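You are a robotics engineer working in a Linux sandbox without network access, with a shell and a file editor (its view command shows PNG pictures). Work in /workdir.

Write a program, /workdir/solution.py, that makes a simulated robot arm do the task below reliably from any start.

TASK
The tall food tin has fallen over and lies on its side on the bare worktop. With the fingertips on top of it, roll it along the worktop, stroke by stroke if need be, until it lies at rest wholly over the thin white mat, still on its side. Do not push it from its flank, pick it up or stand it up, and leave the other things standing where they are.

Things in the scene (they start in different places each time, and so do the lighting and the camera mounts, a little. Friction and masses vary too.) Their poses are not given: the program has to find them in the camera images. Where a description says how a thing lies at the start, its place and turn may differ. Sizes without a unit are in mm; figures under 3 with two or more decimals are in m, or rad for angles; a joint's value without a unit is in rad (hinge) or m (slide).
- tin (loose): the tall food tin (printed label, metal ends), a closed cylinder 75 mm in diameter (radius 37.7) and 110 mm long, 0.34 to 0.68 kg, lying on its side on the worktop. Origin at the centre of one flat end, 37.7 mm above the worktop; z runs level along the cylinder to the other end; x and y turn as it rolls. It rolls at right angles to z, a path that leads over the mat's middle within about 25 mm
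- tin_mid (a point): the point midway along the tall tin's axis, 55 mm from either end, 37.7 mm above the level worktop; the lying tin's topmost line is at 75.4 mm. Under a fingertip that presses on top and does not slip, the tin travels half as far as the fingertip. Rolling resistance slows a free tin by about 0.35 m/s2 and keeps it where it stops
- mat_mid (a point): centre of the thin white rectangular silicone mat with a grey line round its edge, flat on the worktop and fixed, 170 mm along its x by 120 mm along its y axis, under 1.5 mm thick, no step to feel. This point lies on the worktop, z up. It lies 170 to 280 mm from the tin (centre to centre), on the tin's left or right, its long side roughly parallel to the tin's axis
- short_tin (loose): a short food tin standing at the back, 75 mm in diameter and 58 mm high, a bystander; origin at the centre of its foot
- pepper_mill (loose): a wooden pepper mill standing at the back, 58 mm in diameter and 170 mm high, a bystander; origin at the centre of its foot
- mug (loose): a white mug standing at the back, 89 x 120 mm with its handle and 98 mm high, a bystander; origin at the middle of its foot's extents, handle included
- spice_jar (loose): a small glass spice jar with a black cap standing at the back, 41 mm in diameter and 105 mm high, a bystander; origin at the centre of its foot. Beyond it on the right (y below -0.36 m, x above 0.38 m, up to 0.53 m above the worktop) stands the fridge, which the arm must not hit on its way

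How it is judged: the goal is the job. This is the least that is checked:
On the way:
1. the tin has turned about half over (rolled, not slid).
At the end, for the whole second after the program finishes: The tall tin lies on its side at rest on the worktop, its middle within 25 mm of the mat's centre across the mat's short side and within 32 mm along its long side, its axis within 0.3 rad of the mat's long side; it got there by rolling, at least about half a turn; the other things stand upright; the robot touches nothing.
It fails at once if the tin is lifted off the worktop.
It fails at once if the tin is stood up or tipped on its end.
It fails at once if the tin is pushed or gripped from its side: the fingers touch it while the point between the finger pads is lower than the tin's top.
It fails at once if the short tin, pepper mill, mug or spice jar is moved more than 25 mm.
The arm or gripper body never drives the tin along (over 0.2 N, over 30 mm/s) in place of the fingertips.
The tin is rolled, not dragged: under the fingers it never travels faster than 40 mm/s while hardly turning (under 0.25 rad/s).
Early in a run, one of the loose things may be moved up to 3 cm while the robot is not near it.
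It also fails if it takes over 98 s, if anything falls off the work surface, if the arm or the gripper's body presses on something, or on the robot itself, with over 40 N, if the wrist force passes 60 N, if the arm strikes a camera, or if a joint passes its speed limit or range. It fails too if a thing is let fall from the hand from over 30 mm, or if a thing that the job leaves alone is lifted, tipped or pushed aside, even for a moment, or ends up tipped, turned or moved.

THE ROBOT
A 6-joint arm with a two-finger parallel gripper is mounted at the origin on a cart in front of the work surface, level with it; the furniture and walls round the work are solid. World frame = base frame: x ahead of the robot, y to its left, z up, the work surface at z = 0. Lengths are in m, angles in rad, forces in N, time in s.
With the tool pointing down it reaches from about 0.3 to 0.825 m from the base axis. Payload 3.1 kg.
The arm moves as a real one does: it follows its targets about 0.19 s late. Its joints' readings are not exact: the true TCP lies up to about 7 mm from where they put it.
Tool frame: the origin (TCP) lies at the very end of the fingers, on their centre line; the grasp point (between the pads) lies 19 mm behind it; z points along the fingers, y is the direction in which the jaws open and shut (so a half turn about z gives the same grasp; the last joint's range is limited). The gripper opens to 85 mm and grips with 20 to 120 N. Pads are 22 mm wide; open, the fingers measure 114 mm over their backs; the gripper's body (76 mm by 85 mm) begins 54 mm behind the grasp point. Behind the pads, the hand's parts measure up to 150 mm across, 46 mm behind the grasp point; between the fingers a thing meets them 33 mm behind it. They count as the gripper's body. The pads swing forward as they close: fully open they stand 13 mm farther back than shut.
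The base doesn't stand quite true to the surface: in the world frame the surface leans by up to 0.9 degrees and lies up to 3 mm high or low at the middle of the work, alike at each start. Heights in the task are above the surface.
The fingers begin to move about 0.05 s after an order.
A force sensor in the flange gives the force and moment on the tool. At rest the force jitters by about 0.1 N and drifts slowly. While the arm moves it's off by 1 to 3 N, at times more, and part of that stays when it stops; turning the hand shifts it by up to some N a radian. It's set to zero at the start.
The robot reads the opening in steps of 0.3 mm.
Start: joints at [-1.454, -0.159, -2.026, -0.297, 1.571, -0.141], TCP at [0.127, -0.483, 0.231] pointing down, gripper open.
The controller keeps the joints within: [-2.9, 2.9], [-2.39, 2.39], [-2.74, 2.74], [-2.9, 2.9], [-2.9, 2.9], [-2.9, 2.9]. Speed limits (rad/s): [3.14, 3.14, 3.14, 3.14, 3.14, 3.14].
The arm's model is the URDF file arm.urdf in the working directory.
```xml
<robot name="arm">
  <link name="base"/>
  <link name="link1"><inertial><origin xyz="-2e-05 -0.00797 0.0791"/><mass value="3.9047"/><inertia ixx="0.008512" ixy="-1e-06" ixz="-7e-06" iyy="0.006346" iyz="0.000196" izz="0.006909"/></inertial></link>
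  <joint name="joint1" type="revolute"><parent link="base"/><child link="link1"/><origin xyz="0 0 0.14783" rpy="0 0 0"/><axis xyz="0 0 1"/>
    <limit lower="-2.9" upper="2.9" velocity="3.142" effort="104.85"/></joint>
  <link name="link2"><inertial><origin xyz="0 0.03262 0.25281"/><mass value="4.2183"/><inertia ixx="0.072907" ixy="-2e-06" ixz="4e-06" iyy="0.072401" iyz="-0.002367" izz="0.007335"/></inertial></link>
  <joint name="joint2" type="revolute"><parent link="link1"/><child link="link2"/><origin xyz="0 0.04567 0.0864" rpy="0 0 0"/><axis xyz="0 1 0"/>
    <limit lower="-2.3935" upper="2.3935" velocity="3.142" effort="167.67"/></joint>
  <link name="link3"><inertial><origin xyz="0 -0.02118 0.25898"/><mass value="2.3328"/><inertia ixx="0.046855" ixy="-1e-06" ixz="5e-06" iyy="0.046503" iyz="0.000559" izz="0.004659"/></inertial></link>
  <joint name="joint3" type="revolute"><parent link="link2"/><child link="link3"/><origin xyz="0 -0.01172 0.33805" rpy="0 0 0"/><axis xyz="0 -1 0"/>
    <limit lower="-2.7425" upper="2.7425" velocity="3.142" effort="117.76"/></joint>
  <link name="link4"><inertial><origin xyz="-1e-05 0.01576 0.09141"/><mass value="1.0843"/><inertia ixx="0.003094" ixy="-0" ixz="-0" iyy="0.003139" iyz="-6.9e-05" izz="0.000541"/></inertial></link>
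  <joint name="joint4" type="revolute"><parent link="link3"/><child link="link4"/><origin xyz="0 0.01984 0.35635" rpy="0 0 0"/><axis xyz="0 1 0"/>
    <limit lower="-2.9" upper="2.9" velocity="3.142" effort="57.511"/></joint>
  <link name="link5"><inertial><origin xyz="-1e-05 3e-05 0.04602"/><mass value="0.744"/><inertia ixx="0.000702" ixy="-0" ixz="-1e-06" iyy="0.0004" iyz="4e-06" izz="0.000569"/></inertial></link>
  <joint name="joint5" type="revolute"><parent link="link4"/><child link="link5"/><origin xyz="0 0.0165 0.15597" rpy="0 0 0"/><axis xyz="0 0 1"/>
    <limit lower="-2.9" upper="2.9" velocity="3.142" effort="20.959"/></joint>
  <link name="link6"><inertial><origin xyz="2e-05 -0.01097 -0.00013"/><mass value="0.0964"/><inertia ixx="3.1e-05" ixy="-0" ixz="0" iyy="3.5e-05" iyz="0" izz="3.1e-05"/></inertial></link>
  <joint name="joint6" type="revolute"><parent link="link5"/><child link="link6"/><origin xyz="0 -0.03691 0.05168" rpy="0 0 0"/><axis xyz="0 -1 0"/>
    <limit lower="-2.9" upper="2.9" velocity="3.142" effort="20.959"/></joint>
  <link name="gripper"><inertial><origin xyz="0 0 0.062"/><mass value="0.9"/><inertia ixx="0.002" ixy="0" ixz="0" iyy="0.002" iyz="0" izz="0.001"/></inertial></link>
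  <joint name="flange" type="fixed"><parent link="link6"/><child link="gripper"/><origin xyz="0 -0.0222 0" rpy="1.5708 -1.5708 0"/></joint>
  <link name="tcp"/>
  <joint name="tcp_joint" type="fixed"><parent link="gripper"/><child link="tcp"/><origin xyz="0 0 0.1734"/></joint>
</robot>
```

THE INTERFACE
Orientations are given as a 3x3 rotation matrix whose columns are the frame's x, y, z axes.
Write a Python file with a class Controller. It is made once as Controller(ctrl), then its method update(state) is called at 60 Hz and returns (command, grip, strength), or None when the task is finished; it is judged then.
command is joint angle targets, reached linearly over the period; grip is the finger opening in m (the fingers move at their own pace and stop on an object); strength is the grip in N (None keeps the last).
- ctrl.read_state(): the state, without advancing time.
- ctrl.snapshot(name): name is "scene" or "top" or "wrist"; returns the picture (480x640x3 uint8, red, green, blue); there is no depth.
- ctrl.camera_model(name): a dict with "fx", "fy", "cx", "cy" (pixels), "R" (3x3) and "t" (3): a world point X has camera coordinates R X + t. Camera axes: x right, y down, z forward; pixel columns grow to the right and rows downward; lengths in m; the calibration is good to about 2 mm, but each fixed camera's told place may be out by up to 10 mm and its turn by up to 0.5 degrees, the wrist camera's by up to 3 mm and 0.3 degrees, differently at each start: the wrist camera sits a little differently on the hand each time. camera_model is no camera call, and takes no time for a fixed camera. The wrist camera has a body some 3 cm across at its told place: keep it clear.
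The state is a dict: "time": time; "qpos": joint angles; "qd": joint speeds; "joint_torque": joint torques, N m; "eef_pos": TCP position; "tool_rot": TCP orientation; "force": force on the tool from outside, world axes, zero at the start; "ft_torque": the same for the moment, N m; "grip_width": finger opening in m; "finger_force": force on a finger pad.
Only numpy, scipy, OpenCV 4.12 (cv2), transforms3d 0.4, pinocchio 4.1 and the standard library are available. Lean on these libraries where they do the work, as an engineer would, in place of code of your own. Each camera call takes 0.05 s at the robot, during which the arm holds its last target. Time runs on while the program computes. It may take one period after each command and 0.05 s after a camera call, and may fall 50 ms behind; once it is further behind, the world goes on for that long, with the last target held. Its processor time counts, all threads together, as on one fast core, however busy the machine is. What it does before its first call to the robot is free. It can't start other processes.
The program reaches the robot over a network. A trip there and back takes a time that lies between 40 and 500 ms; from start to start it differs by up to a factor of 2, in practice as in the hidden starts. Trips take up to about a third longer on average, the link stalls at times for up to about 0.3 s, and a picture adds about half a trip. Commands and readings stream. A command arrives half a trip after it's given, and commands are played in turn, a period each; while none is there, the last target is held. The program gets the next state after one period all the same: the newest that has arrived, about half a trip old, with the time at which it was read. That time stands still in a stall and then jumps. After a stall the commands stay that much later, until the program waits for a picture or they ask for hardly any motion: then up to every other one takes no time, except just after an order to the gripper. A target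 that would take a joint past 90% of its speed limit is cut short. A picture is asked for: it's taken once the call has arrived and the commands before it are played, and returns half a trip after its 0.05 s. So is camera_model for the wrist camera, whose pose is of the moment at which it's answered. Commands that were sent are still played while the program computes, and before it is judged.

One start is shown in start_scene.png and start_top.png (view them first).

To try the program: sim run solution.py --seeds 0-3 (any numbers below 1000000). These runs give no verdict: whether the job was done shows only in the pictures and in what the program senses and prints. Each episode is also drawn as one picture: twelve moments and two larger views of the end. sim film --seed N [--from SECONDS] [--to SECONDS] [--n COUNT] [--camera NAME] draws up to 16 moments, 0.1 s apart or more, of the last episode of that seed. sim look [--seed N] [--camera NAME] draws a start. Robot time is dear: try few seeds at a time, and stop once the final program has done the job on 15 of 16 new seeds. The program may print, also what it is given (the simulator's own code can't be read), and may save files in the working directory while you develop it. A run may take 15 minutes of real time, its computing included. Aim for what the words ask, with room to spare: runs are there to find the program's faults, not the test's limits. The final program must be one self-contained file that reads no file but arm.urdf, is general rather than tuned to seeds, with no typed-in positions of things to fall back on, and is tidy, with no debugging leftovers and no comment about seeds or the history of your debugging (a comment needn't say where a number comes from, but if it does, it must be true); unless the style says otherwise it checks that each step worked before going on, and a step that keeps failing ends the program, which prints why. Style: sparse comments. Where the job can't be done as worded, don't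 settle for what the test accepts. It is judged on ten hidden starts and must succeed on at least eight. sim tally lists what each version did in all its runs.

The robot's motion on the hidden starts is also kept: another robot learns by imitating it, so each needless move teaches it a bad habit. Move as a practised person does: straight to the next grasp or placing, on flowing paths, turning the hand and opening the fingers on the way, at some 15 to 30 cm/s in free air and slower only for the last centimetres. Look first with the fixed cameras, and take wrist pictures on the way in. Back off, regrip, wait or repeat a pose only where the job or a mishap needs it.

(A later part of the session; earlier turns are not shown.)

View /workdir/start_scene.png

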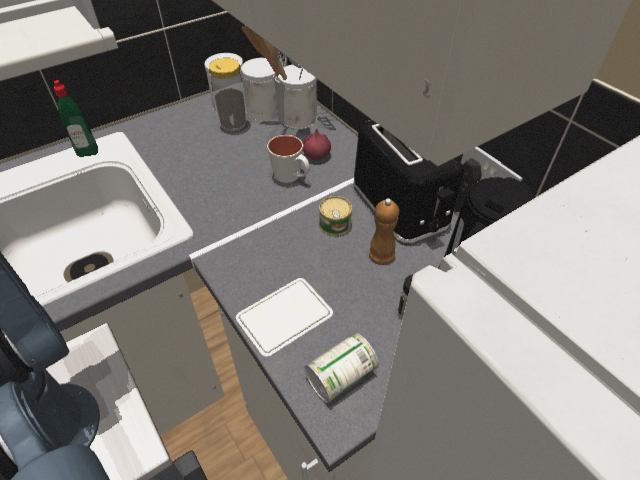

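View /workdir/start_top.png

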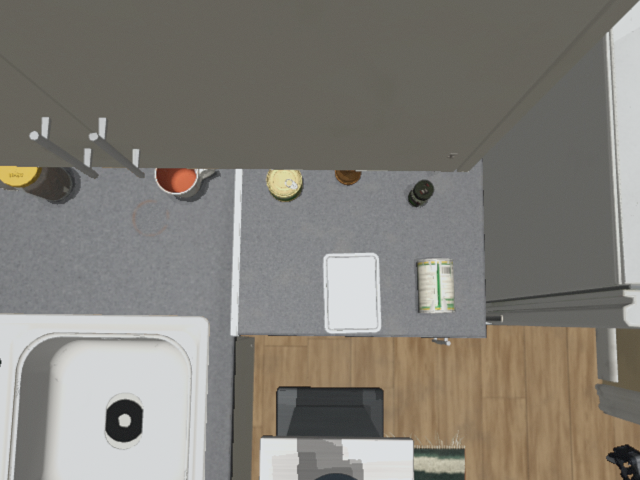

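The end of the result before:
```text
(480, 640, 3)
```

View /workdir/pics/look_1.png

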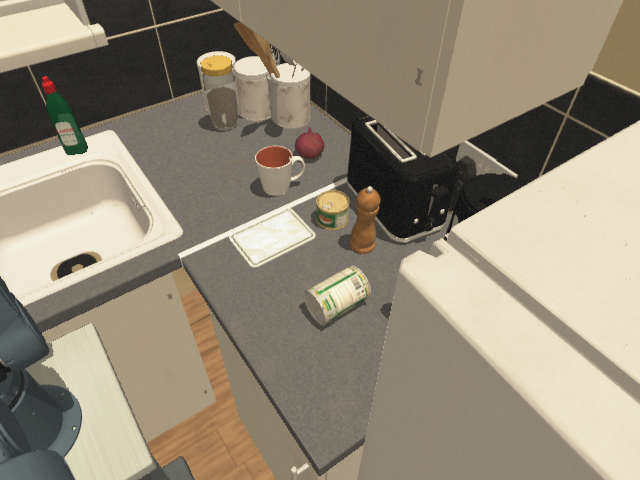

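```bash
cd /workdir; mkdir -p looks; for s in $(seq 0 23); do for c in top scene; do sim look --seed $s --camera $c >/tmp/o; cp $(awk '{print $2}' /tmp/o) looks/${c}_$s.png; done; done; sim look --seed 0 --camera wrist; python -c "
import cv2,numpy as np
im=[cv2.imread(f'looks/top_{s}.png')[130:370,200:520] for s in range(24)]
cv2.imwrite('m_top.png',np.vstack([np.hstack(im[i:i+6]) for i in range(0,24,6)]))
im=[cv2.imread(f'looks/scene_{s}.png')[170:450,160:460] for s in range(24)]
cv2.imwrite('m_scene.png',np.vstack([np.hstack(im[i:i+6]) for i in range(0,24,6)]))
"
```

View /workdir/m_top.png

View /workdir/m_scene.png

```text
picture: /workdir/pics/look_55.png
```

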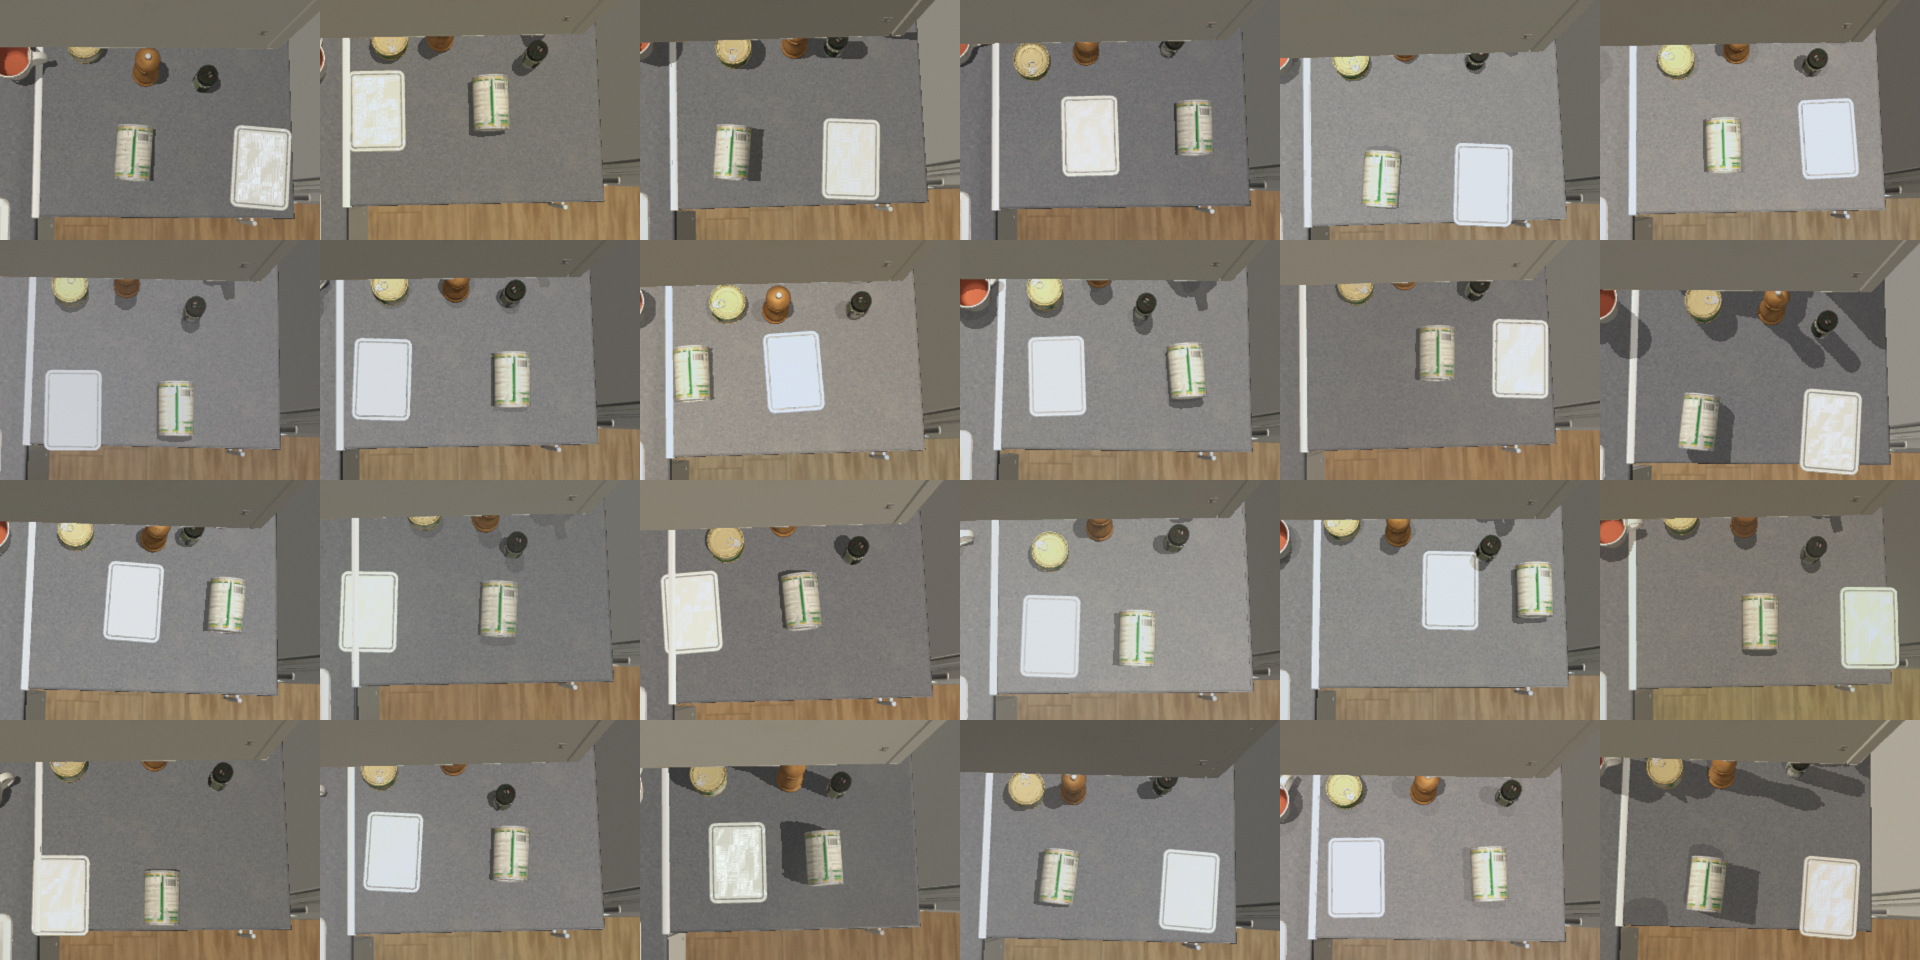

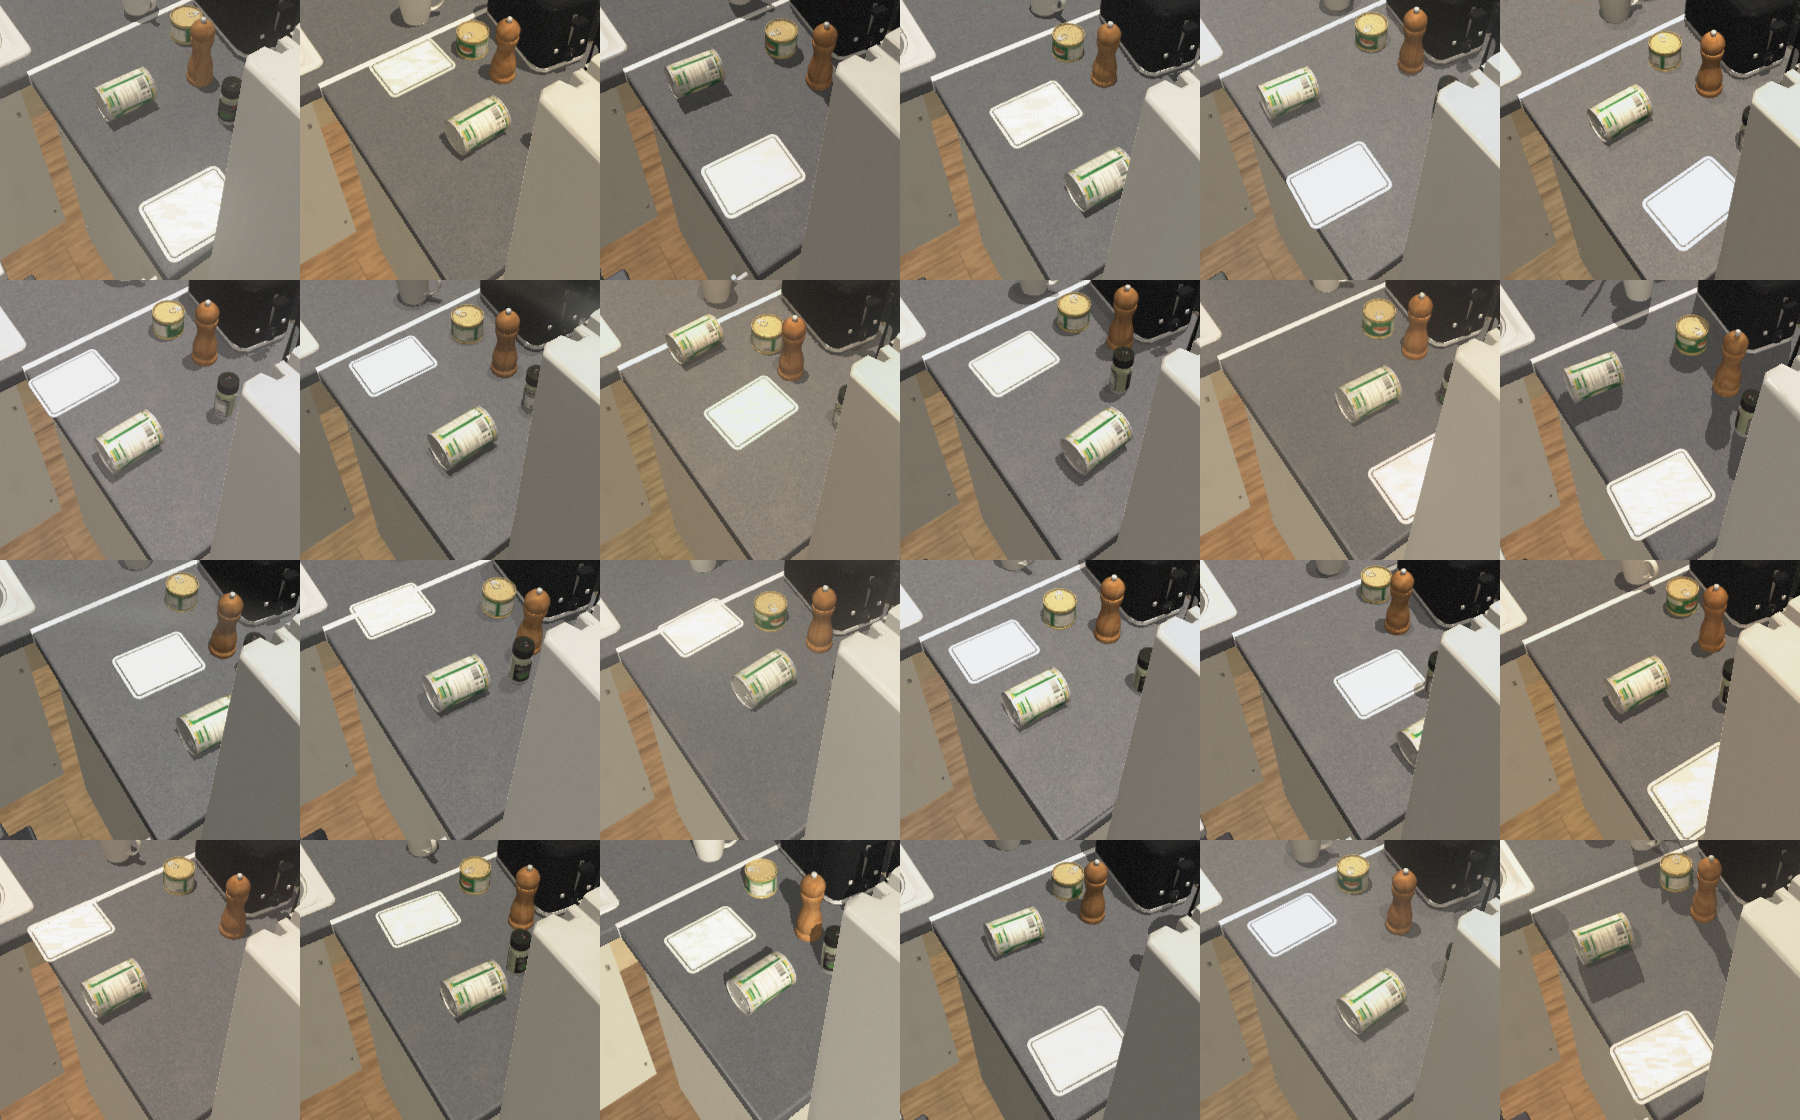

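```bash
cd /workdir; mkdir -p dbg; cat > probe.py <<'E'
import numpy as np, cv2, pickle, time
np.set_printoptions(precision=4,suppress=True)
class Controller:
    def __init__(s,c):
        s.c=c; st=c.read_state(); print(st); d={'st':st}
        for n in ('top','scene','wrist'):
            m=c.camera_model(n); d[n]=(m,c.snapshot(n)); R=np.array(m['R']);t=np.array(m['t'])
            print(n,m,-R.T@t, c.read_state()['time'])
        Rt=np.array(st['tool_rot']); print('cam in tool',Rt.T@(-R.T@t-st['eef_pos']),Rt.T@R.T)
        pickle.dump(d,open(f'/workdir/dbg/p{int(time.time()*10)}.pk','wb'))
    def update(s,st): return None
E
sim run probe.py --seeds 0; ls dbg
```

View /workdir/pics/look_55.png

```text
seed 0: ran (3.02 s)
  peaks (forces smoothed over 0.04 s; joint_speed as a share of its limit): {'wrist_N': 0.04, 'joint_speed': 0.0}
  printed:
    {'time': 0.0, 'qpos': array([-1.4572, -0.1585, -2.0329, -0.2893,  1.5738, -0.141 ]), 'qd': array([ 0.0024, -0.0016, -0.0021, -0.0008, -0.0016,  0.    ]), 'joint_torque': array([  0.1383, -23.7815,  18.1526,  -4.4159,   0.0039,   0.0013]), 'eef_pos': array([ 0.1262, -0.4798,  0.226 ]), 'tool_rot': array([[ 0.2518, -0.9678,  0.0013],
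           [-0.9677, -0.2518,  0.0146],
           [-0.0138, -0.005 , -0.9999]]), 'force': array([0., 0., 0.]), 'ft_torque': array([-0.    , -0.0005,  0.0003]), 'finger_force': 0.0, 'grip_width': 0.085544}
    top {'fx': 643.8880391356842, 'fy': 643.8880391356842, 'cx': 316.29451150381163, 'cy': 232.66957681740425, 'R': array([[-0.0002, -1.    ,  0.0097],
           [-0.9907, -0.0011, -0.1361],
           [ 0.1361, -0.0096, -0.9906]]), 't': array([0.0538, 0.6002, 1.2905])} [0.4189 0.0669 1.3596] 0.325
    scene {'fx': 479.8554169741828, 'fy': 479.8554169741828, 'cx': 314.6030957882187, 'cy': 240.79325447218264, 'R': array([[ 0.8233, -0.567 , -0.0262],
           [-0.4353, -0.6011, -0.6702],
           [ 0.3643,  0.5632, -0.7417]]), 't': array([-0.4523,  0.3008,  0.82  ])} [ 0.2046 -0.5375  0.798 ] 0.8
    wrist {'fx': 431.33311619195223, 'fy': 431.33311619195223, 'cx': 328.9189674889155, 'cy': 234.62585807257352, 'R': array([[-0.9682, -0.2501, -0.0043],
           [-0.2392,  0.9209,  0.3079],
           [-0.073 ,  0.2991, -0.9514]]), 't': array([-0.0196,  0.4322,  0.5269])} [ 0.1229 -0.5605  0.3682] 1.525
    cam in tool [ 0.0753  0.0228 -0.1433] [[-0.0018 -0.9556 -0.2947]
     [ 1.     -0.0019  0.0001]
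     [-0.0007 -0.2947  0.9556]]
1 run
p17992177806.pk
```

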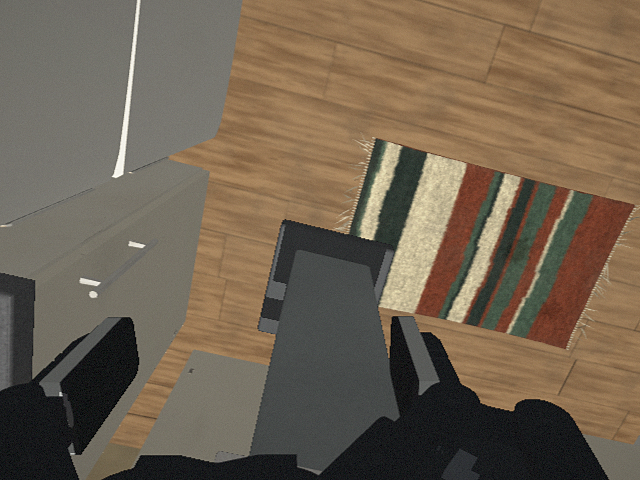

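```bash
cd /workdir; cat > vis.py <<'E'
import numpy as np, cv2
RADIUS, LENGTH = 0.0377, 0.110
MAT_SIZE = (0.170, 0.120)
CELL = 0.002
GRID_X = np.arange(0.28, 0.80, CELL)
GRID_Y = np.arange(-0.44, 0.36, CELL)

def project(cam, pts):
    p = pts @ np.asarray(cam["R"]).T + cam["t"]
    return p[..., :2] / p[..., 2:] * [cam["fx"], cam["fy"]] + [cam["cx"], cam["cy"]]

def sample(img, uv):
    uv = uv.astype(np.float32)
    return cv2.remap(img, uv[..., 0], uv[..., 1], cv2.INTER_LINEAR, borderMode=cv2.BORDER_REPLICATE)

def plan_view(img, cam, z):
    x, y = np.meshgrid(GRID_X, GRID_Y, indexing="ij")
    return sample(img, project(cam, np.dstack([x, y, np.full_like(x, z)]))).astype(np.float32)

def best_rectangle(evidence, size, rim=0.012):
    n = int((np.hypot(*size) / 2 + rim) / CELL)
    x, y = np.meshgrid(*[np.arange(-n, n + 1) * CELL] * 2, indexing="ij")
    best = (-np.inf,)
    for yaw in np.arange(-0.3, 0.301, 0.02):
        c, s = np.cos(yaw), np.sin(yaw)
        out = np.maximum(abs(c * x + s * y) - size[0] / 2, abs(c * y - s * x) - size[1] / 2)
        inside = np.clip(0.5 - out / CELL, 0, 1)
        ring = np.clip(0.5 - (out - rim) / CELL, 0, 1) - inside
        kernel = 0.65 * inside / inside.sum() - 0.35 * ring / ring.sum()
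        score = cv2.filter2D(evidence, -1, kernel.astype(np.float32), borderType=cv2.BORDER_CONSTANT)
        i, j = np.unravel_index(score.argmax(), score.shape)
        if score[i, j] > best[0]:
            best = (score[i, j], np.array([GRID_X[i], GRID_Y[j], yaw]))
    return best

def survey(img, cam):
    flat = plan_view(img, cam, 0.0)
    grey = flat.min(2)
    worktop = np.median(flat[(GRID_X > 0.42) & (GRID_X < 0.62)].reshape(-1, 3), 0)
    dark = worktop.min()
    white = np.percentile(cv2.erode(cv2.blur(grey, (5, 5)), np.ones((25, 25))), 99.5)
    bright = np.clip((grey - dark) / (white - dark) * 2.5 - 0.75, 0, 1).astype(np.float32)
    long = cv2.morphologyEx(cv2.dilate(bright, np.ones((1, 3))), cv2.MORPH_OPEN, np.ones((111, 1)))
    long = cv2.dilate(long, np.ones((1, 3)))
    mat_score, mat = best_rectangle((2 * bright - 1) * (1 - long), MAT_SIZE)
    raised = plan_view(img, cam, RADIUS + 0.005)
    ratio = np.log((raised + 10) / (worktop + 10))
    label = np.clip(np.maximum(ratio.mean(2) / 0.3, (ratio[..., 1] - ratio[..., 2]) / 0.2), 0, 1).astype(np.float32)
    x, y = np.meshgrid(GRID_X - mat[0], GRID_Y - mat[1], indexing="ij")
    near = (abs(x) < 0.12) & (abs(y) > 0.09) & (abs(y) < 0.36)
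    tin_score, tin = best_rectangle(np.where(near, 2 * label - 1, -1).astype(np.float32), (LENGTH, 2 * RADIUS))
    return mat_score, mat, tin_score, tin
E
cat > t1.py <<'E'
from vis import *
import pickle,glob,time
np.set_printoptions(precision=3,suppress=True)
cam=pickle.load(open(sorted(glob.glob('dbg/p*.pk'))[0],'rb'))['top'][0]
out=[]
for s in range(24):
    im=cv2.imread(f'looks/top_{s}.png'); t=time.time()
    ms,m,ts,tn=survey(im[...,::-1].copy(),cam); print(s,round(ms,2),m,round(ts,2),tn,round(time.time()-t,2))
    for p,sz,z in((m,MAT_SIZE,0),(tn,(LENGTH,2*RADIUS),RADIUS)):
        c,sn=np.cos(p[2]),np.sin(p[2])
        P=np.array([[p[0]+c*a*sz[0]/2-sn*b*sz[1]/2,p[1]+sn*a*sz[0]/2+c*b*sz[1]/2,z] for a,b in((1,1),(1,-1),(-1,-1),(-1,1))])
        cv2.polylines(im,[(project(cam,P)*16).astype(np.int32)],True,(0,0,255),1,shift=4)
    out.append(im[130:370,200:520])
cv2.imwrite('m_top.png',np.vstack([np.hstack(out[i:i+6]) for i in range(0,24,6)]))
E
python t1.py
```

View /workdir/m_top.png

```text
0 0.91 [ 0.47 -0.25 -0.08] 0.81 [ 0.498  0.02  -0.08 ] 1.85
1 0.79 [0.59 0.18 0.02] 0.82 [ 0.604 -0.058  0.02 ] 1.85
2 0.93 [ 0.488 -0.146 -0.04 ] 0.79 [ 0.5    0.104 -0.06 ] 1.82
3 0.95 [0.536 0.026 0.02 ] 0.8 [ 0.55  -0.188  0.02 ] 2.12
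4 0.94 [ 0.434 -0.128 -0.04 ] 0.77 [ 0.446  0.086 -0.06 ] 1.82
5 0.94 [ 0.53  -0.182  0.06 ] 0.74 [0.514 0.04  0.04 ] 1.83
6 0.94 [ 0.464  0.146 -0.02 ] 0.77 [ 0.466 -0.066  0.   ] 1.78
7 0.9 [ 0.53  0.17 -0.02] 0.79 [ 0.524 -0.1    0.   ] 1.78
8 0.95 [ 0.544 -0.024  0.08 ] 0.64 [0.54  0.204 0.02 ] 1.98
9 0.96 [0.536 0.096 0.02 ] 0.79 [ 0.546 -0.172  0.06 ] 1.93
10 0.93 [ 0.574 -0.21  -0.02 ] 0.78 [ 0.582 -0.03   0.   ] 2.07
11 0.91 [ 0.42  -0.186 -0.08 ] 0.81 [ 0.44  0.09 -0.1 ] 1.99
12 0.92 [ 0.566  0.018 -0.08 ] 0.78 [ 0.558 -0.172 -0.1  ] 1.89
13 0.77 [ 0.546  0.198 -0.02 ] 0.79 [ 0.548 -0.074 -0.06 ] 1.75
14 0.77 [0.544 0.192 0.08 ] 0.79 [ 0.564 -0.038  0.1  ] 1.69
15 0.94 [ 0.494  0.108 -0.04 ] 0.72 [ 0.488 -0.07  -0.04 ] 1.71
16 0.91 [ 0.59 -0.06 -0.02] 0.79 [ 0.59 -0.23  0.  ] 2.37
17 0.9 [ 0.512 -0.27   0.   ] 0.78 [ 0.522 -0.034  0.   ] 1.94
18 0.81 [ 0.454  0.172 -0.02 ] 0.78 [ 0.448 -0.038  0.   ] 1.65
19 0.92 [ 0.544  0.146 -0.06 ] 0.77 [ 0.538 -0.098 -0.04 ] 1.66
20 0.93 [0.522 0.094 0.02 ] 0.75 [ 0.528 -0.084  0.06 ] 1.6
21 0.94 [ 0.462 -0.184 -0.08 ] 0.77 [ 0.492  0.09  -0.12 ] 1.59
22 0.94 [0.49 0.14 0.02] 0.77 [ 0.496 -0.136  0.04 ] 1.64
23 0.9 [ 0.448 -0.184 -0.08 ] 0.81 [ 0.474  0.074 -0.1  ] 1.63
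```

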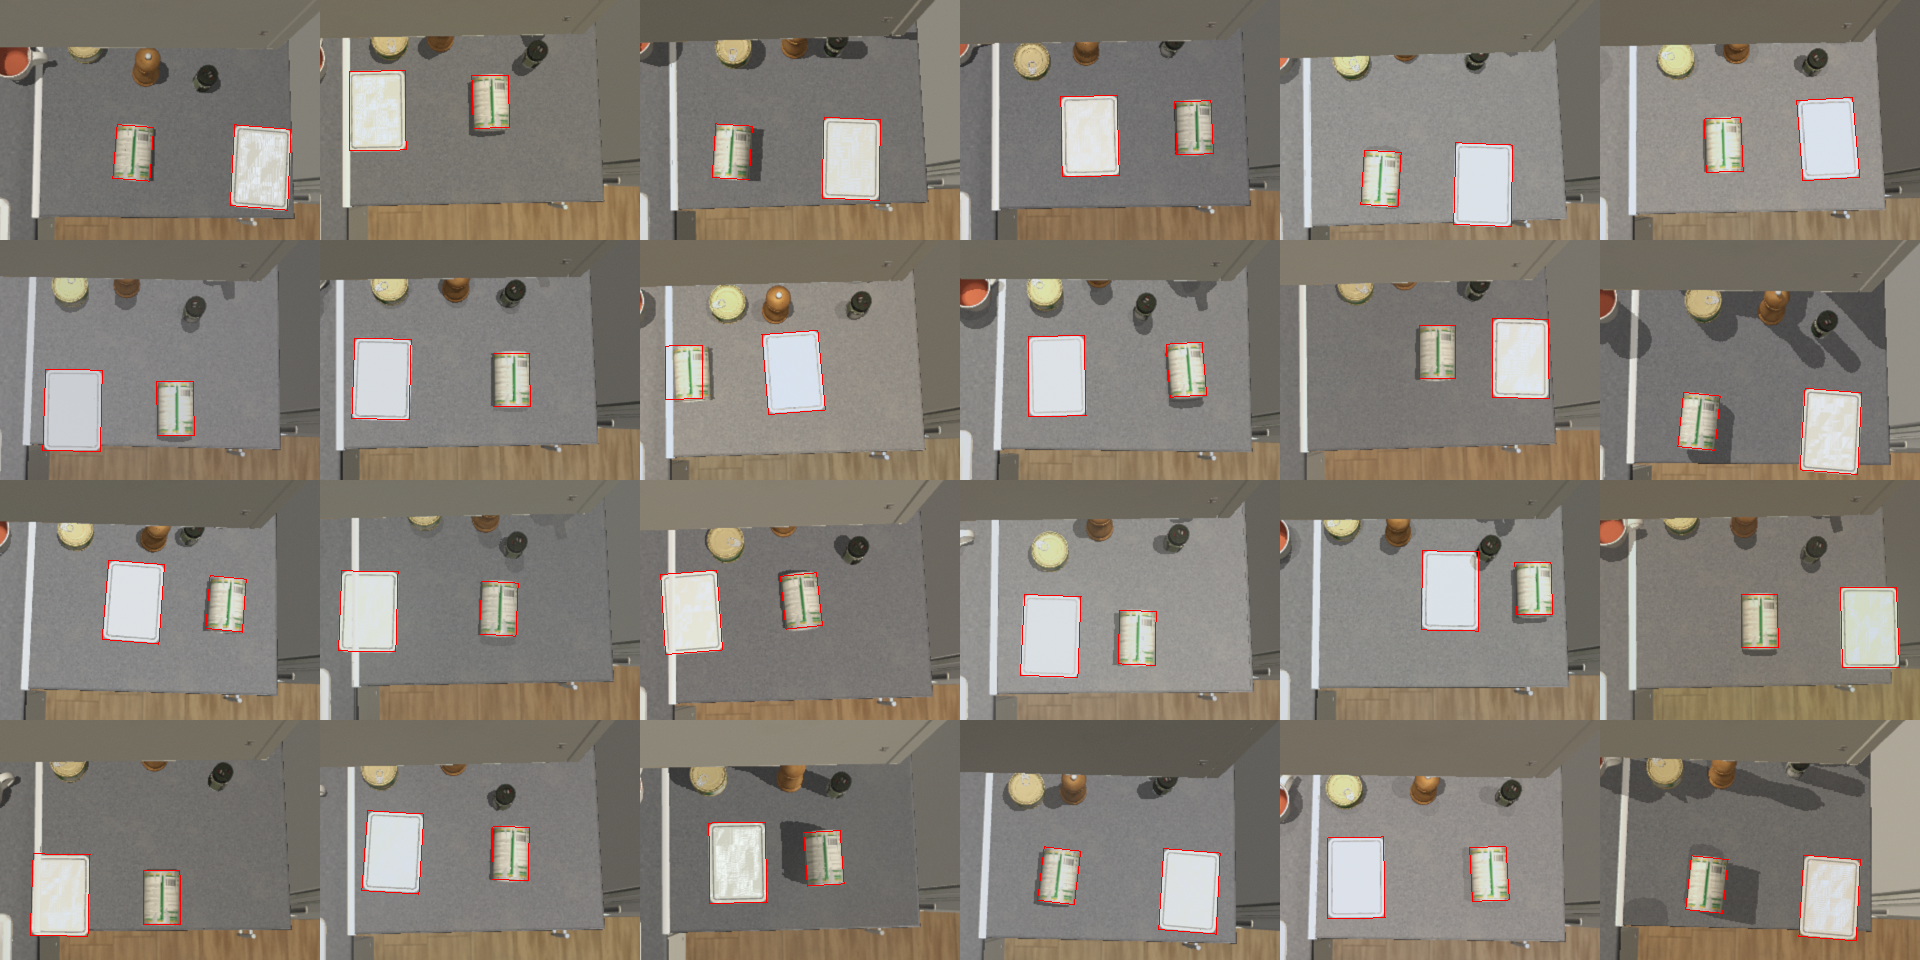

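```bash
cd /workdir; cat vis.py > exp1.py; cat >> exp1.py <<'E'
import pinocchio as pin, pickle
from scipy.spatial.transform import Rotation as Rot
np.set_printoptions(precision=4,suppress=True)
DT=1/60
def down(yaw):
    c,s=np.cos(yaw),np.sin(yaw); return np.array([[c,s,0],[s,-c,0],[0,0,-1.]])
def ease(u): return u**3*(10-15*u+6*u*u)
class Controller:
    def __init__(s,c):
        s.m=pin.buildModelFromUrdf('arm.urdf'); s.d=s.m.createData(); s.f=s.m.getFrameId('tcp')
        s.c=c; s.log=[]; s.pics=[]; s.g=s.run(); s.tag=''
    def ik(s,p,R):
        q=s.q.copy()
        for _ in range(4):
            J=pin.computeFrameJacobian(s.m,s.d,q,s.f,pin.LOCAL_WORLD_ALIGNED); T=pin.updateFramePlacement(s.m,s.d,s.f)
            q+=np.linalg.solve(J,np.r_[p-T.translation,pin.log3(R@T.rotation.T)])
        s.q=q; s.p=p.copy(); s.R=R; return q
    def update(s,st):
        s.st=st
        q=next(s.g,None)
        if q is None:
            pickle.dump((s.log,s.pics),open('/workdir/dbg/exp1.pk','wb')); return None
        s.log.append((s.tag,s.p.copy(),q,st)); return q,0.0,40.
    def move(s,p,T):
        p0=s.p.copy(); n=int(T/DT)
        for i in range(1,n+1): yield s.ik(p0+(p-p0)*ease(i/n),s.R)
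    def hold(s,T):
        for i in range(int(T/DT)): yield s.q
    def pic(s):
        im=s.c.snapshot('wrist'); st=s.c.read_state(); s.pics.append((im,st,s.c.camera_model('wrist'),s.c.read_state()))
    def run(s):
        cam=s.c.camera_model('top'); _,mat,_,tin=survey(s.c.snapshot('top'),cam); print(mat,tin)
        s.q=np.array(s.st['qpos']); p0=np.array(s.st['eef_pos']); R0=np.array(s.st['tool_rot'])
        R1=down(tin[2]+np.pi/2); p3=np.r_[tin[:2],0.13]; via=np.array([0.28,-0.2,0.23])
        y0=np.arctan2(R0[1,0],R0[0,0]); y1=tin[2]+np.pi/2; dR=pin.log3(R0@down(y0).T)
        n=int(3/DT)
        for i in range(1,n+1):
            u=ease(i/n); yield s.ik((1-u)**2*p0+2*u*(1-u)*via+u*u*p3,pin.exp3(dR*(1-u))@down(y0+(y1-y0)*u))
        yield from s.hold(.6); s.pic(); print(s.q)
        yield from s.move(np.r_[tin[:2],0.092],.6); yield from s.hold(.6); s.pic()
        f0=s.st['force'][2]; s.tag='desc'
        while s.st['force'][2]-f0<2 and s.p[2]>0.06: yield s.ik(s.p-[0,0,0.004*DT],s.R)
        s.tag='hold'; yield from s.hold(.8); s.pic()
        for k in range(4):
            print(s.p,s.st['eef_pos'],s.st['force'],s.st['grip_width'])
            if s.st['force'][2]-f0>15: break
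            yield from s.move(s.p-[0,0,.0007],.15); yield from s.hold(.7)
        s.tag='slide'
        d=np.sign(mat[1]-tin[1])*s.R[:,0]
        yield from s.move(s.p+d*0.05,2.5); yield from s.hold(.7); s.pic()
        s.tag='up'
        yield from s.move(s.p+[0,0,.02],.5); yield from s.hold(.6); s.pic()
E
sim run exp1.py --seeds 2
cat > pl.py <<'E'
import pickle,numpy as np,cv2
np.set_printoptions(precision=2,suppress=True,linewidth=160)
log,pics=pickle.load(open('dbg/exp1.pk','rb'))
for i,(t,p,q,st) in enumerate(log):
    if i%10==0: print(i,t,round(st['time'],2),p*1e3,(st['eef_pos']-p)*1e3,st['force'],st['ft_torque'],round(st['grip_width']*1e3,1))
for im,st,m,st2 in pics:
    R=m['R'];Rt=st2['tool_rot'];print(st['time'],st2['time'],1e3*Rt.T@(-R.T@m['t']-st2['eef_pos']),(Rt.T@R.T).ravel()*100)
ims=[p[0][...,::-1] for p in pics]+[pics[0][0]*0]
cv2.imwrite('m.png',np.vstack([np.hstack(ims[:3]),np.hstack(ims[3:6])]))
E
python pl.py
```

View /workdir/m.png

```text
seed 2: ran (21.07 s, 0.87 s of it while the program computed)
  peaks (forces smoothed over 0.04 s; joint_speed as a share of its limit): {'wrist_N': 30.35, 'joint_speed': 0.38}
  printed:
    [ 0.464 -0.156 -0.06 ] [ 0.484  0.096 -0.1  ]
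    [ 0.0529 -0.0218 -2.2217 -0.6291  1.5708 -1.4179]
    [0.484  0.096  0.0785] [0.4853 0.0963 0.0803] [-6.859   1.6034  9.5676] -0.0
    [0.484  0.096  0.0778] [0.4858 0.0964 0.0803] [-7.0011  1.6216 11.8794] -0.0
    [0.484  0.096  0.0771] [0.4864 0.0964 0.0803] [-7.7106  1.6481 13.7808] -0.0
    [0.484  0.096  0.0764] [0.4869 0.0965 0.0802] [-8.3463  2.0715 16.164 ] -0.0
seed 2 drawn, picture: /workdir/pics/film_2_2.png
1 run
0  0.0 [ 126.19 -479.78  226.04] [-0. -0. -0.] [0. 0. 0.] [-0.  0.  0.] 85.5
10  1.3 [ 126.82 -478.62  226.06] [-0.64 -1.16  0.04] [-0.03 -0.01 -0.02] [ 0.  0. -0.] 85.5
20  1.43 [ 130.26 -472.37  226.13] [-4.08 -7.39 -0.06] [ 0.54 -0.18 -0.26] [ 0.   -0.    0.01] 74.3
30  1.62 [ 138.19 -458.05  226.19] [-12.06 -21.41   0.64] [ 0.31 -0.34 -0.06] [-0.01 -0.    0.01] 47.7
40  1.79 [ 151.58 -434.08  226.  ] [-25.19 -40.15   0.22] [-0.68 -0.74 -0.56] [-0.01  0.02  0.01] 20.2
50  1.96 [ 170.8  -400.14  225.07] [-36.04 -61.46   1.25] [-0.61 -0.53  0.07] [-0.01 -0.01  0.01] 0.0
60  2.12 [ 195.69 -356.93  222.82] [-48.6  -83.43   3.65] [-0.28 -0.32 -0.11] [-0.03  0.02  0.01] 0.0
70  2.29 [ 225.66 -305.96  218.62] [ -61.14 -104.33    7.55] [ 0.57 -0.09 -0.33] [-0.03  0.01  0.  ] 0.0
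80  2.47 [ 259.66 -249.42  212.05] [ -70.92 -119.75   12.59] [-0.22 -0.33 -0.55] [-0.01  0.    0.  ] 0.0
90  2.63 [ 296.28 -189.95  203.  ] [ -79.43 -132.68   18.41] [-0.04 -0.5   0.25] [-0.01  0.01 -0.  ] 0.0
100  2.77 [ 333.79 -130.42  191.78] [ -89.48 -147.68   25.02] [-0.03  2.09 -1.01] [-0.01  0.   -0.01] 0.0
110  2.96 [370.26 -73.77 179.13] [ -87.02 -141.04   28.2 ] [-0.78  0.66  0.66] [-0.01 -0.01 -0.02] 0.0
120  3.12 [403.74 -22.76 166.11] [ -83.97 -133.47   31.73] [-0.95  1.22 -0.04] [ 0.   -0.02 -0.01] 0.0
130  3.29 [432.47  20.3  153.95] [ -76.26 -117.27   32.2 ] [-0.09  1.06  0.3 ] [ 0.03 -0.04 -0.  ] 0.0
140  3.46 [455.08  53.74 143.77] [-68.47 -96.45  25.49] [-1.17  1.96  0.39] [ 0.01 -0.02 -0.  ] 0.0
150  3.61 [470.85  76.86 136.36] [-57.64 -77.26  22.23] [-2.07  1.6   0.1 ] [ 0.02 -0.03 -0.  ] 0.0
160  3.78 [479.93  90.09 131.99] [-41.01 -49.74  15.1 ] [-2.76  2.91  0.46] [ 0.02 -0.04  0.01] 0.0
170  3.96 [483.53  95.31 130.23] [-25.59 -25.19   7.66] [-1.85  1.77 -0.11] [ 0.03 -0.05 -0.  ] 0.0
180  4.13 [484.  96. 130.] [-13.86  -7.38   1.87] [-2.93  1.52 -0.21] [ 0.04 -0.02  0.01] 0.0
190  4.28 [484.  96. 130.] [-6.07 -1.42  0.64] [-1.63  1.52  0.32] [ 0.02 -0.05  0.02] 0.0
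200  4.46 [484.  96. 130.] [-1.78  0.23 -0.12] [-2.01  1.97  0.64] [ 0.01 -0.03  0.02] 0.0
210  4.63 [484.  96. 130.] [-0.57  0.14 -0.16] [-2.06  1.82  0.49] [ 0.   -0.03  0.02] 0.0
220  5.45 [484.    96.   129.18] [-0.01  0.01  0.81] [-1.66  1.52  0.44] [-0.   -0.03  0.02] 0.0
230  5.62 [484.    96.   116.83] [-0.01  0.01 13.17] [-2.04  1.56  0.61] [ 0.   -0.02  0.02] 0.0
240  5.79 [484.    96.    98.48] [ 0.58  0.04 31.38] [-2.34  1.72  0.41] [-0.   -0.03  0.02] 0.0
250  5.97 [484.    96.    92.01] [ 3.59  0.23 31.92] [-2.52  2.01  1.07] [ 0.01 -0.04  0.02] 0.0
260  6.08 [484.  96.  92.] [ 2.57  0.14 19.47] [-2.62  1.68  0.03] [-0.   -0.02  0.02] 0.0
270  6.28 [484.  96.  92.] [1.44 0.07 5.01] [-1.94  0.53 -0.62] [ 0.01 -0.01  0.01] 0.0
280  6.46 [484.  96.  92.] [0.74 0.04 1.34] [-2.67  1.36  0.08] [ 0.01 -0.02  0.01] 0.0
290 desc 7.09 [484.   96.   91.8] [0.04 0.01 0.25] [-2.29  1.38 -0.02] [ 0.02 -0.03  0.02] 0.0
300 desc 7.26 [484.    96.    91.13] [0.02 0.01 0.89] [-2.38  1.34  0.09] [ 0.   -0.03  0.02] 0.0
310 desc 7.43 [484.    96.    90.47] [-0.1   0.    1.26] [-2.35  1.47  0.18] [-0.   -0.02  0.02] 0.0
320 desc 7.59 [484.   96.   89.8] [0.03 0.01 1.57] [-2.51  1.64  0.43] [ 0.   -0.03  0.01] 0.0
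330 desc 7.72 [484.    96.    89.13] [0.01 0.01 1.72] [-2.33  1.38 -0.16] [ 0.01 -0.02  0.02] 0.0
340 desc 7.93 [484.    96.    88.47] [0.   0.   1.56] [-2.52  1.15  0.13] [ 0.01 -0.03  0.01] 0.0
350 desc 8.1 [484.   96.   87.8] [0.   0.01 1.56] [-2.15  1.29  0.7 ] [ 0.01 -0.03  0.02] 0.0
360 desc 8.25 [484.    96.    87.13] [0.   0.01 1.66] [-2.56  1.64  0.34] [ 0.01 -0.03  0.02] 0.0
370 desc 8.43 [484.    96.    86.47] [0.   0.   1.62] [-2.17  1.38  0.29] [ 0.01 -0.01  0.01] 0.0
380 desc 8.59 [484.   96.   85.8] [0.   0.01 1.66] [-2.    1.17 -0.22] [ 0.01 -0.02  0.01] 0.0
390 desc 8.71 [484.    96.    85.13] [0.   0.01 1.86] [-2.17  1.14 -0.17] [ 0.   -0.02  0.01] 0.0
400 desc 8.92 [484.    96.    84.47] [0.   0.   1.69] [-1.91  0.92  0.01] [ 0.   -0.02  0.01] 0.0
410 desc 9.08 [484.   96.   83.8] [0.   0.01 1.69] [-1.86  1.57 -0.02] [ 0.01 -0.02  0.02] 0.0
420 desc 9.23 [484.    96.    83.13] [0.   0.01 1.76] [-2.1   1.1   0.09] [ 0.01 -0.03  0.01] 0.0
430 desc 9.42 [484.    96.    82.47] [0.   0.01 1.69] [-2.51  1.1   0.07] [ 0.01 -0.03  0.01] 0.0
440 desc 9.6 [484.   96.   81.8] [0.   0.   1.63] [-2.41  0.95  0.28] [ 0.   -0.03  0.01] 0.0
450 desc 9.76 [484.    96.    81.13] [0.   0.   1.66] [-2.57  1.18  0.57] [ 0.01 -0.03  0.01] 0.0
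460 desc 9.89 [484.    96.    80.47] [-0.01  0.    1.84] [-2.48  1.45  0.05] [ 0.01 -0.02  0.02] 0.0
470 desc 10.09 [484.   96.   79.8] [0.   0.01 1.87] [-2.19  1.16  0.18] [ 0.01 -0.02  0.01] 0.0
480 desc 10.23 [484.    96.    79.13] [0.   0.01 1.99] [-2.46  1.04 -0.01] [ 0.01 -0.02  0.01] 0.0
490 hold 10.43 [484.    96.    78.53] [0.07 0.04 1.93] [-3.53  1.24  1.97] [0.02 0.25 0.  ] -0.0
500 hold 10.59 [484.    96.    78.53] [0.44 0.26 1.85] [-5.8  1.3  6. ] [0.05 0.65 0.01] -0.0
510 hold 10.76 [484.    96.    78.53] [0.93 0.29 1.8 ] [-6.3   1.9   8.24] [0.07 0.8  0.01] -0.0
520 hold 10.93 [484.    96.    78.53] [1.2  0.32 1.79] [-6.54  1.3   9.57] [0.08 0.87 0.  ] -0.0
530 hold 11.09 [484.    96.    78.53] [1.26 0.33 1.78] [-6.67  1.5   9.61] [0.08 0.87 0.  ] -0.0
540 hold 11.82 [484.    96.    78.39] [1.28 0.33 1.93] [-6.64  1.3   9.83] [0.09 0.88 0.  ] -0.0
550 hold 11.93 [484.    96.    77.83] [1.27 0.33 2.48] [-6.61  1.29  9.87] [ 0.09  0.88 -0.  ] -0.0
560 hold 12.14 [484.    96.    77.83] [1.46 0.36 2.48] [-6.62  1.87 10.  ] [0.1 0.9 0. ] -0.0
570 hold 12.29 [484.    96.    77.83] [1.73 0.36 2.46] [-7.13  1.68 11.25] [ 0.09  0.98 -0.  ] -0.0
580 hold 12.48 [484.    96.    77.83] [1.81 0.37 2.45] [-7.07  1.58 11.74] [0.1  0.99 0.01] -0.0
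590 hold 12.59 [484.    96.    77.78] [1.82 0.37 2.5 ] [-7.24  1.45 11.78] [ 0.09  0.99 -0.  ] -0.0
600 hold 12.77 [484.    96.    77.13] [1.82 0.37 3.15] [-7.19  1.66 11.89] [ 0.09  1.   -0.01] -0.0
610 hold 12.98 [484.    96.    77.13] [1.97 0.4  3.14] [-7.21  1.61 12.04] [ 0.11  1.   -0.  ] -0.0
620 hold 13.09 [484.    96.    77.13] [2.2  0.41 3.13] [-7.62  1.89 13.36] [0.11 1.08 0.  ] -0.0
630 hold 13.27 [484.    96.    77.13] [2.34 0.42 3.12] [-7.88  1.74 13.79] [0.09 1.11 0.  ] -0.0
640 hold 13.47 [484.    96.    77.13] [2.37 0.42 3.13] [-7.71  1.65 13.78] [ 0.1   1.11 -0.  ] -0.0
650 hold 13.62 [484.    96.    76.43] [2.37 0.42 3.82] [-7.96  1.68 14.07] [ 0.1   1.12 -0.01] -0.0
660 hold 13.78 [484.    96.    76.43] [2.39 0.44 3.82] [-8.4   1.7  14.48] [0.11 1.25 0.  ] -0.0
670 hold 13.98 [484.    96.    76.43] [2.8  0.46 3.8 ] [-8.3   1.74 15.52] [0.1  1.21 0.  ] -0.0
680 hold 14.14 [484.    96.    76.43] [2.9  0.46 3.79] [-8.3   1.98 16.17] [0.11 1.22 0.  ] -0.0
690 hold 14.31 [484.    96.    76.43] [2.92 0.47 3.79] [-8.18  1.76 15.85] [ 0.1   1.24 -0.  ] -0.0
700 slide 14.47 [483.99  95.87  76.43] [2.93 0.6  3.79] [-8.33  1.79 15.91] [ 0.11  1.24 -0.01] -0.0
710 slide 14.62 [483.9   95.04  76.43] [3.02 1.42 3.79] [-8.5   1.79 16.05] [0.11 1.24 0.  ] -0.0
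720 slide 14.81 [483.71  93.12  76.43] [3.17 3.32 3.78] [-7.3   1.99 16.7 ] [0.11 1.   0.  ] -0.0
730 slide 14.97 [483.39  89.94  76.43] [3.48 6.5  3.78] [-7.19  2.   17.07] [0.09 0.96 0.  ] -0.0
740 slide 15.12 [482.95  85.56  76.43] [ 3.87 10.83  3.76] [-6.16  2.4  18.1 ] [ 0.11  0.69 -0.01] -0.0
750 slide 15.3 [482.42  80.21  76.43] [ 4.42 14.23  3.66] [-12.83   3.26  28.56] [0.24 2.07 0.  ] -0.0
760 slide 15.47 [481.82  74.23  76.43] [ 4.69 16.35  3.67] [-13.23   3.09  29.65] [0.29 2.03 0.03] -0.0
770 slide 15.62 [481.19  68.02  76.43] [ 4.93 18.12  3.69] [-12.71   3.03  28.54] [0.34 1.99 0.04] -0.0
780 slide 15.8 [480.59  62.04  76.43] [ 4.99 17.92  3.62] [-11.7    2.93  27.49] [0.25 1.8  0.05] -0.0
790 slide 15.93 [480.06  56.69  76.43] [ 5.08 18.42  3.46] [-10.05   2.03  26.25] [0.1  1.51 0.06] -0.0
800 slide 16.1 [479.62  52.31  76.43] [ 4.72 14.51  2.99] [-7.52  2.04 21.52] [-0.02  0.94  0.05] -0.0
810 slide 16.32 [479.3   49.13  76.43] [3.74 4.78 1.43] [-5.79  0.19 16.21] [-0.29  0.7   0.04] -0.0
820 slide 16.43 [479.1   47.21  76.43] [3.4  3.26 0.98] [-1.58 -0.03 11.54] [-0.35 -0.11  0.03] -0.0
830 slide 16.64 [479.02  46.38  76.43] [ 2.63 -0.39  0.26] [ 0.97 -0.32  7.63] [-0.32 -0.66 -0.  ] -0.0
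840 slide 16.79 [479.01  46.25  76.43] [ 2.04 -2.48 -0.22] [ 0.82 -0.65  6.2 ] [-0.3  -0.61  0.  ] -0.0
850 slide 16.97 [479.01  46.25  76.43] [ 1.59 -4.   -0.57] [ 0.74 -0.54  5.68] [-0.29 -0.58 -0.  ] -0.0
860 slide 17.09 [479.01  46.25  76.43] [ 1.45 -4.47 -0.68] [ 0.51 -0.23  5.33] [-0.27 -0.56 -0.01] -0.0
870 slide 17.3 [479.01  46.25  76.43] [ 1.39 -4.68 -0.74] [ 0.28 -0.02  5.06] [-0.27 -0.55 -0.  ] -0.0
880 slide 17.48 [479.01  46.25  76.43] [ 1.38 -4.7  -0.74] [ 0.61 -0.15  4.99] [-0.27 -0.55  0.01] -0.0
890 up 18.18 [479.01  46.25  78.87] [ 1.38 -4.71 -3.18] [ 0.47 -0.28  5.08] [-0.27 -0.56  0.  ] -0.0
900 up 18.33 [479.01  46.25  90.08] [  1.38  -4.71 -14.39] [0.38 0.07 4.96] [-0.27 -0.56 -0.  ] -0.0
910 up 18.49 [479.01  46.25  96.38] [  0.21  -4.17 -20.14] [-2.34  1.53 -0.91] [ 0.01 -0.01  0.01] 0.0
920 up 18.68 [479.01  46.25  96.43] [ -2.81  -3.04 -14.97] [-1.9   0.59  0.  ] [ 0.01 -0.01  0.  ] 0.0
930 up 18.85 [479.01  46.25  96.43] [-1.41 -1.47 -4.82] [-1.59  1.76  0.09] [ 0.01 -0.02  0.02] 0.0
940 up 18.97 [479.01  46.25  96.43] [-0.85 -0.75 -1.96] [-2.31  2.24 -0.31] [ 0.   -0.02  0.02] 0.0
5.1417 5.4 [  75.33   22.84 -143.23] [ -0.18 -95.55 -29.48 100.    -0.19   0.01  -0.06 -29.48  95.55]
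6.8833 7.0583 [  75.33   22.84 -143.24] [ -0.18 -95.55 -29.48 100.    -0.19   0.01  -0.06 -29.48  95.55]
11.5583 11.7833 [  75.33   22.84 -143.24] [ -0.18 -95.55 -29.48 100.    -0.19   0.01  -0.06 -29.48  95.55]
17.8583 18.05 [  75.33   22.84 -143.24] [ -0.18 -95.55 -29.48 100.    -0.19   0.01  -0.06 -29.48  95.55]
19.5 19.6917 [  75.33   22.84 -143.24] [ -0.18 -95.55 -29.48 100.    -0.19   0.01  -0.06 -29.48  95.55]
```

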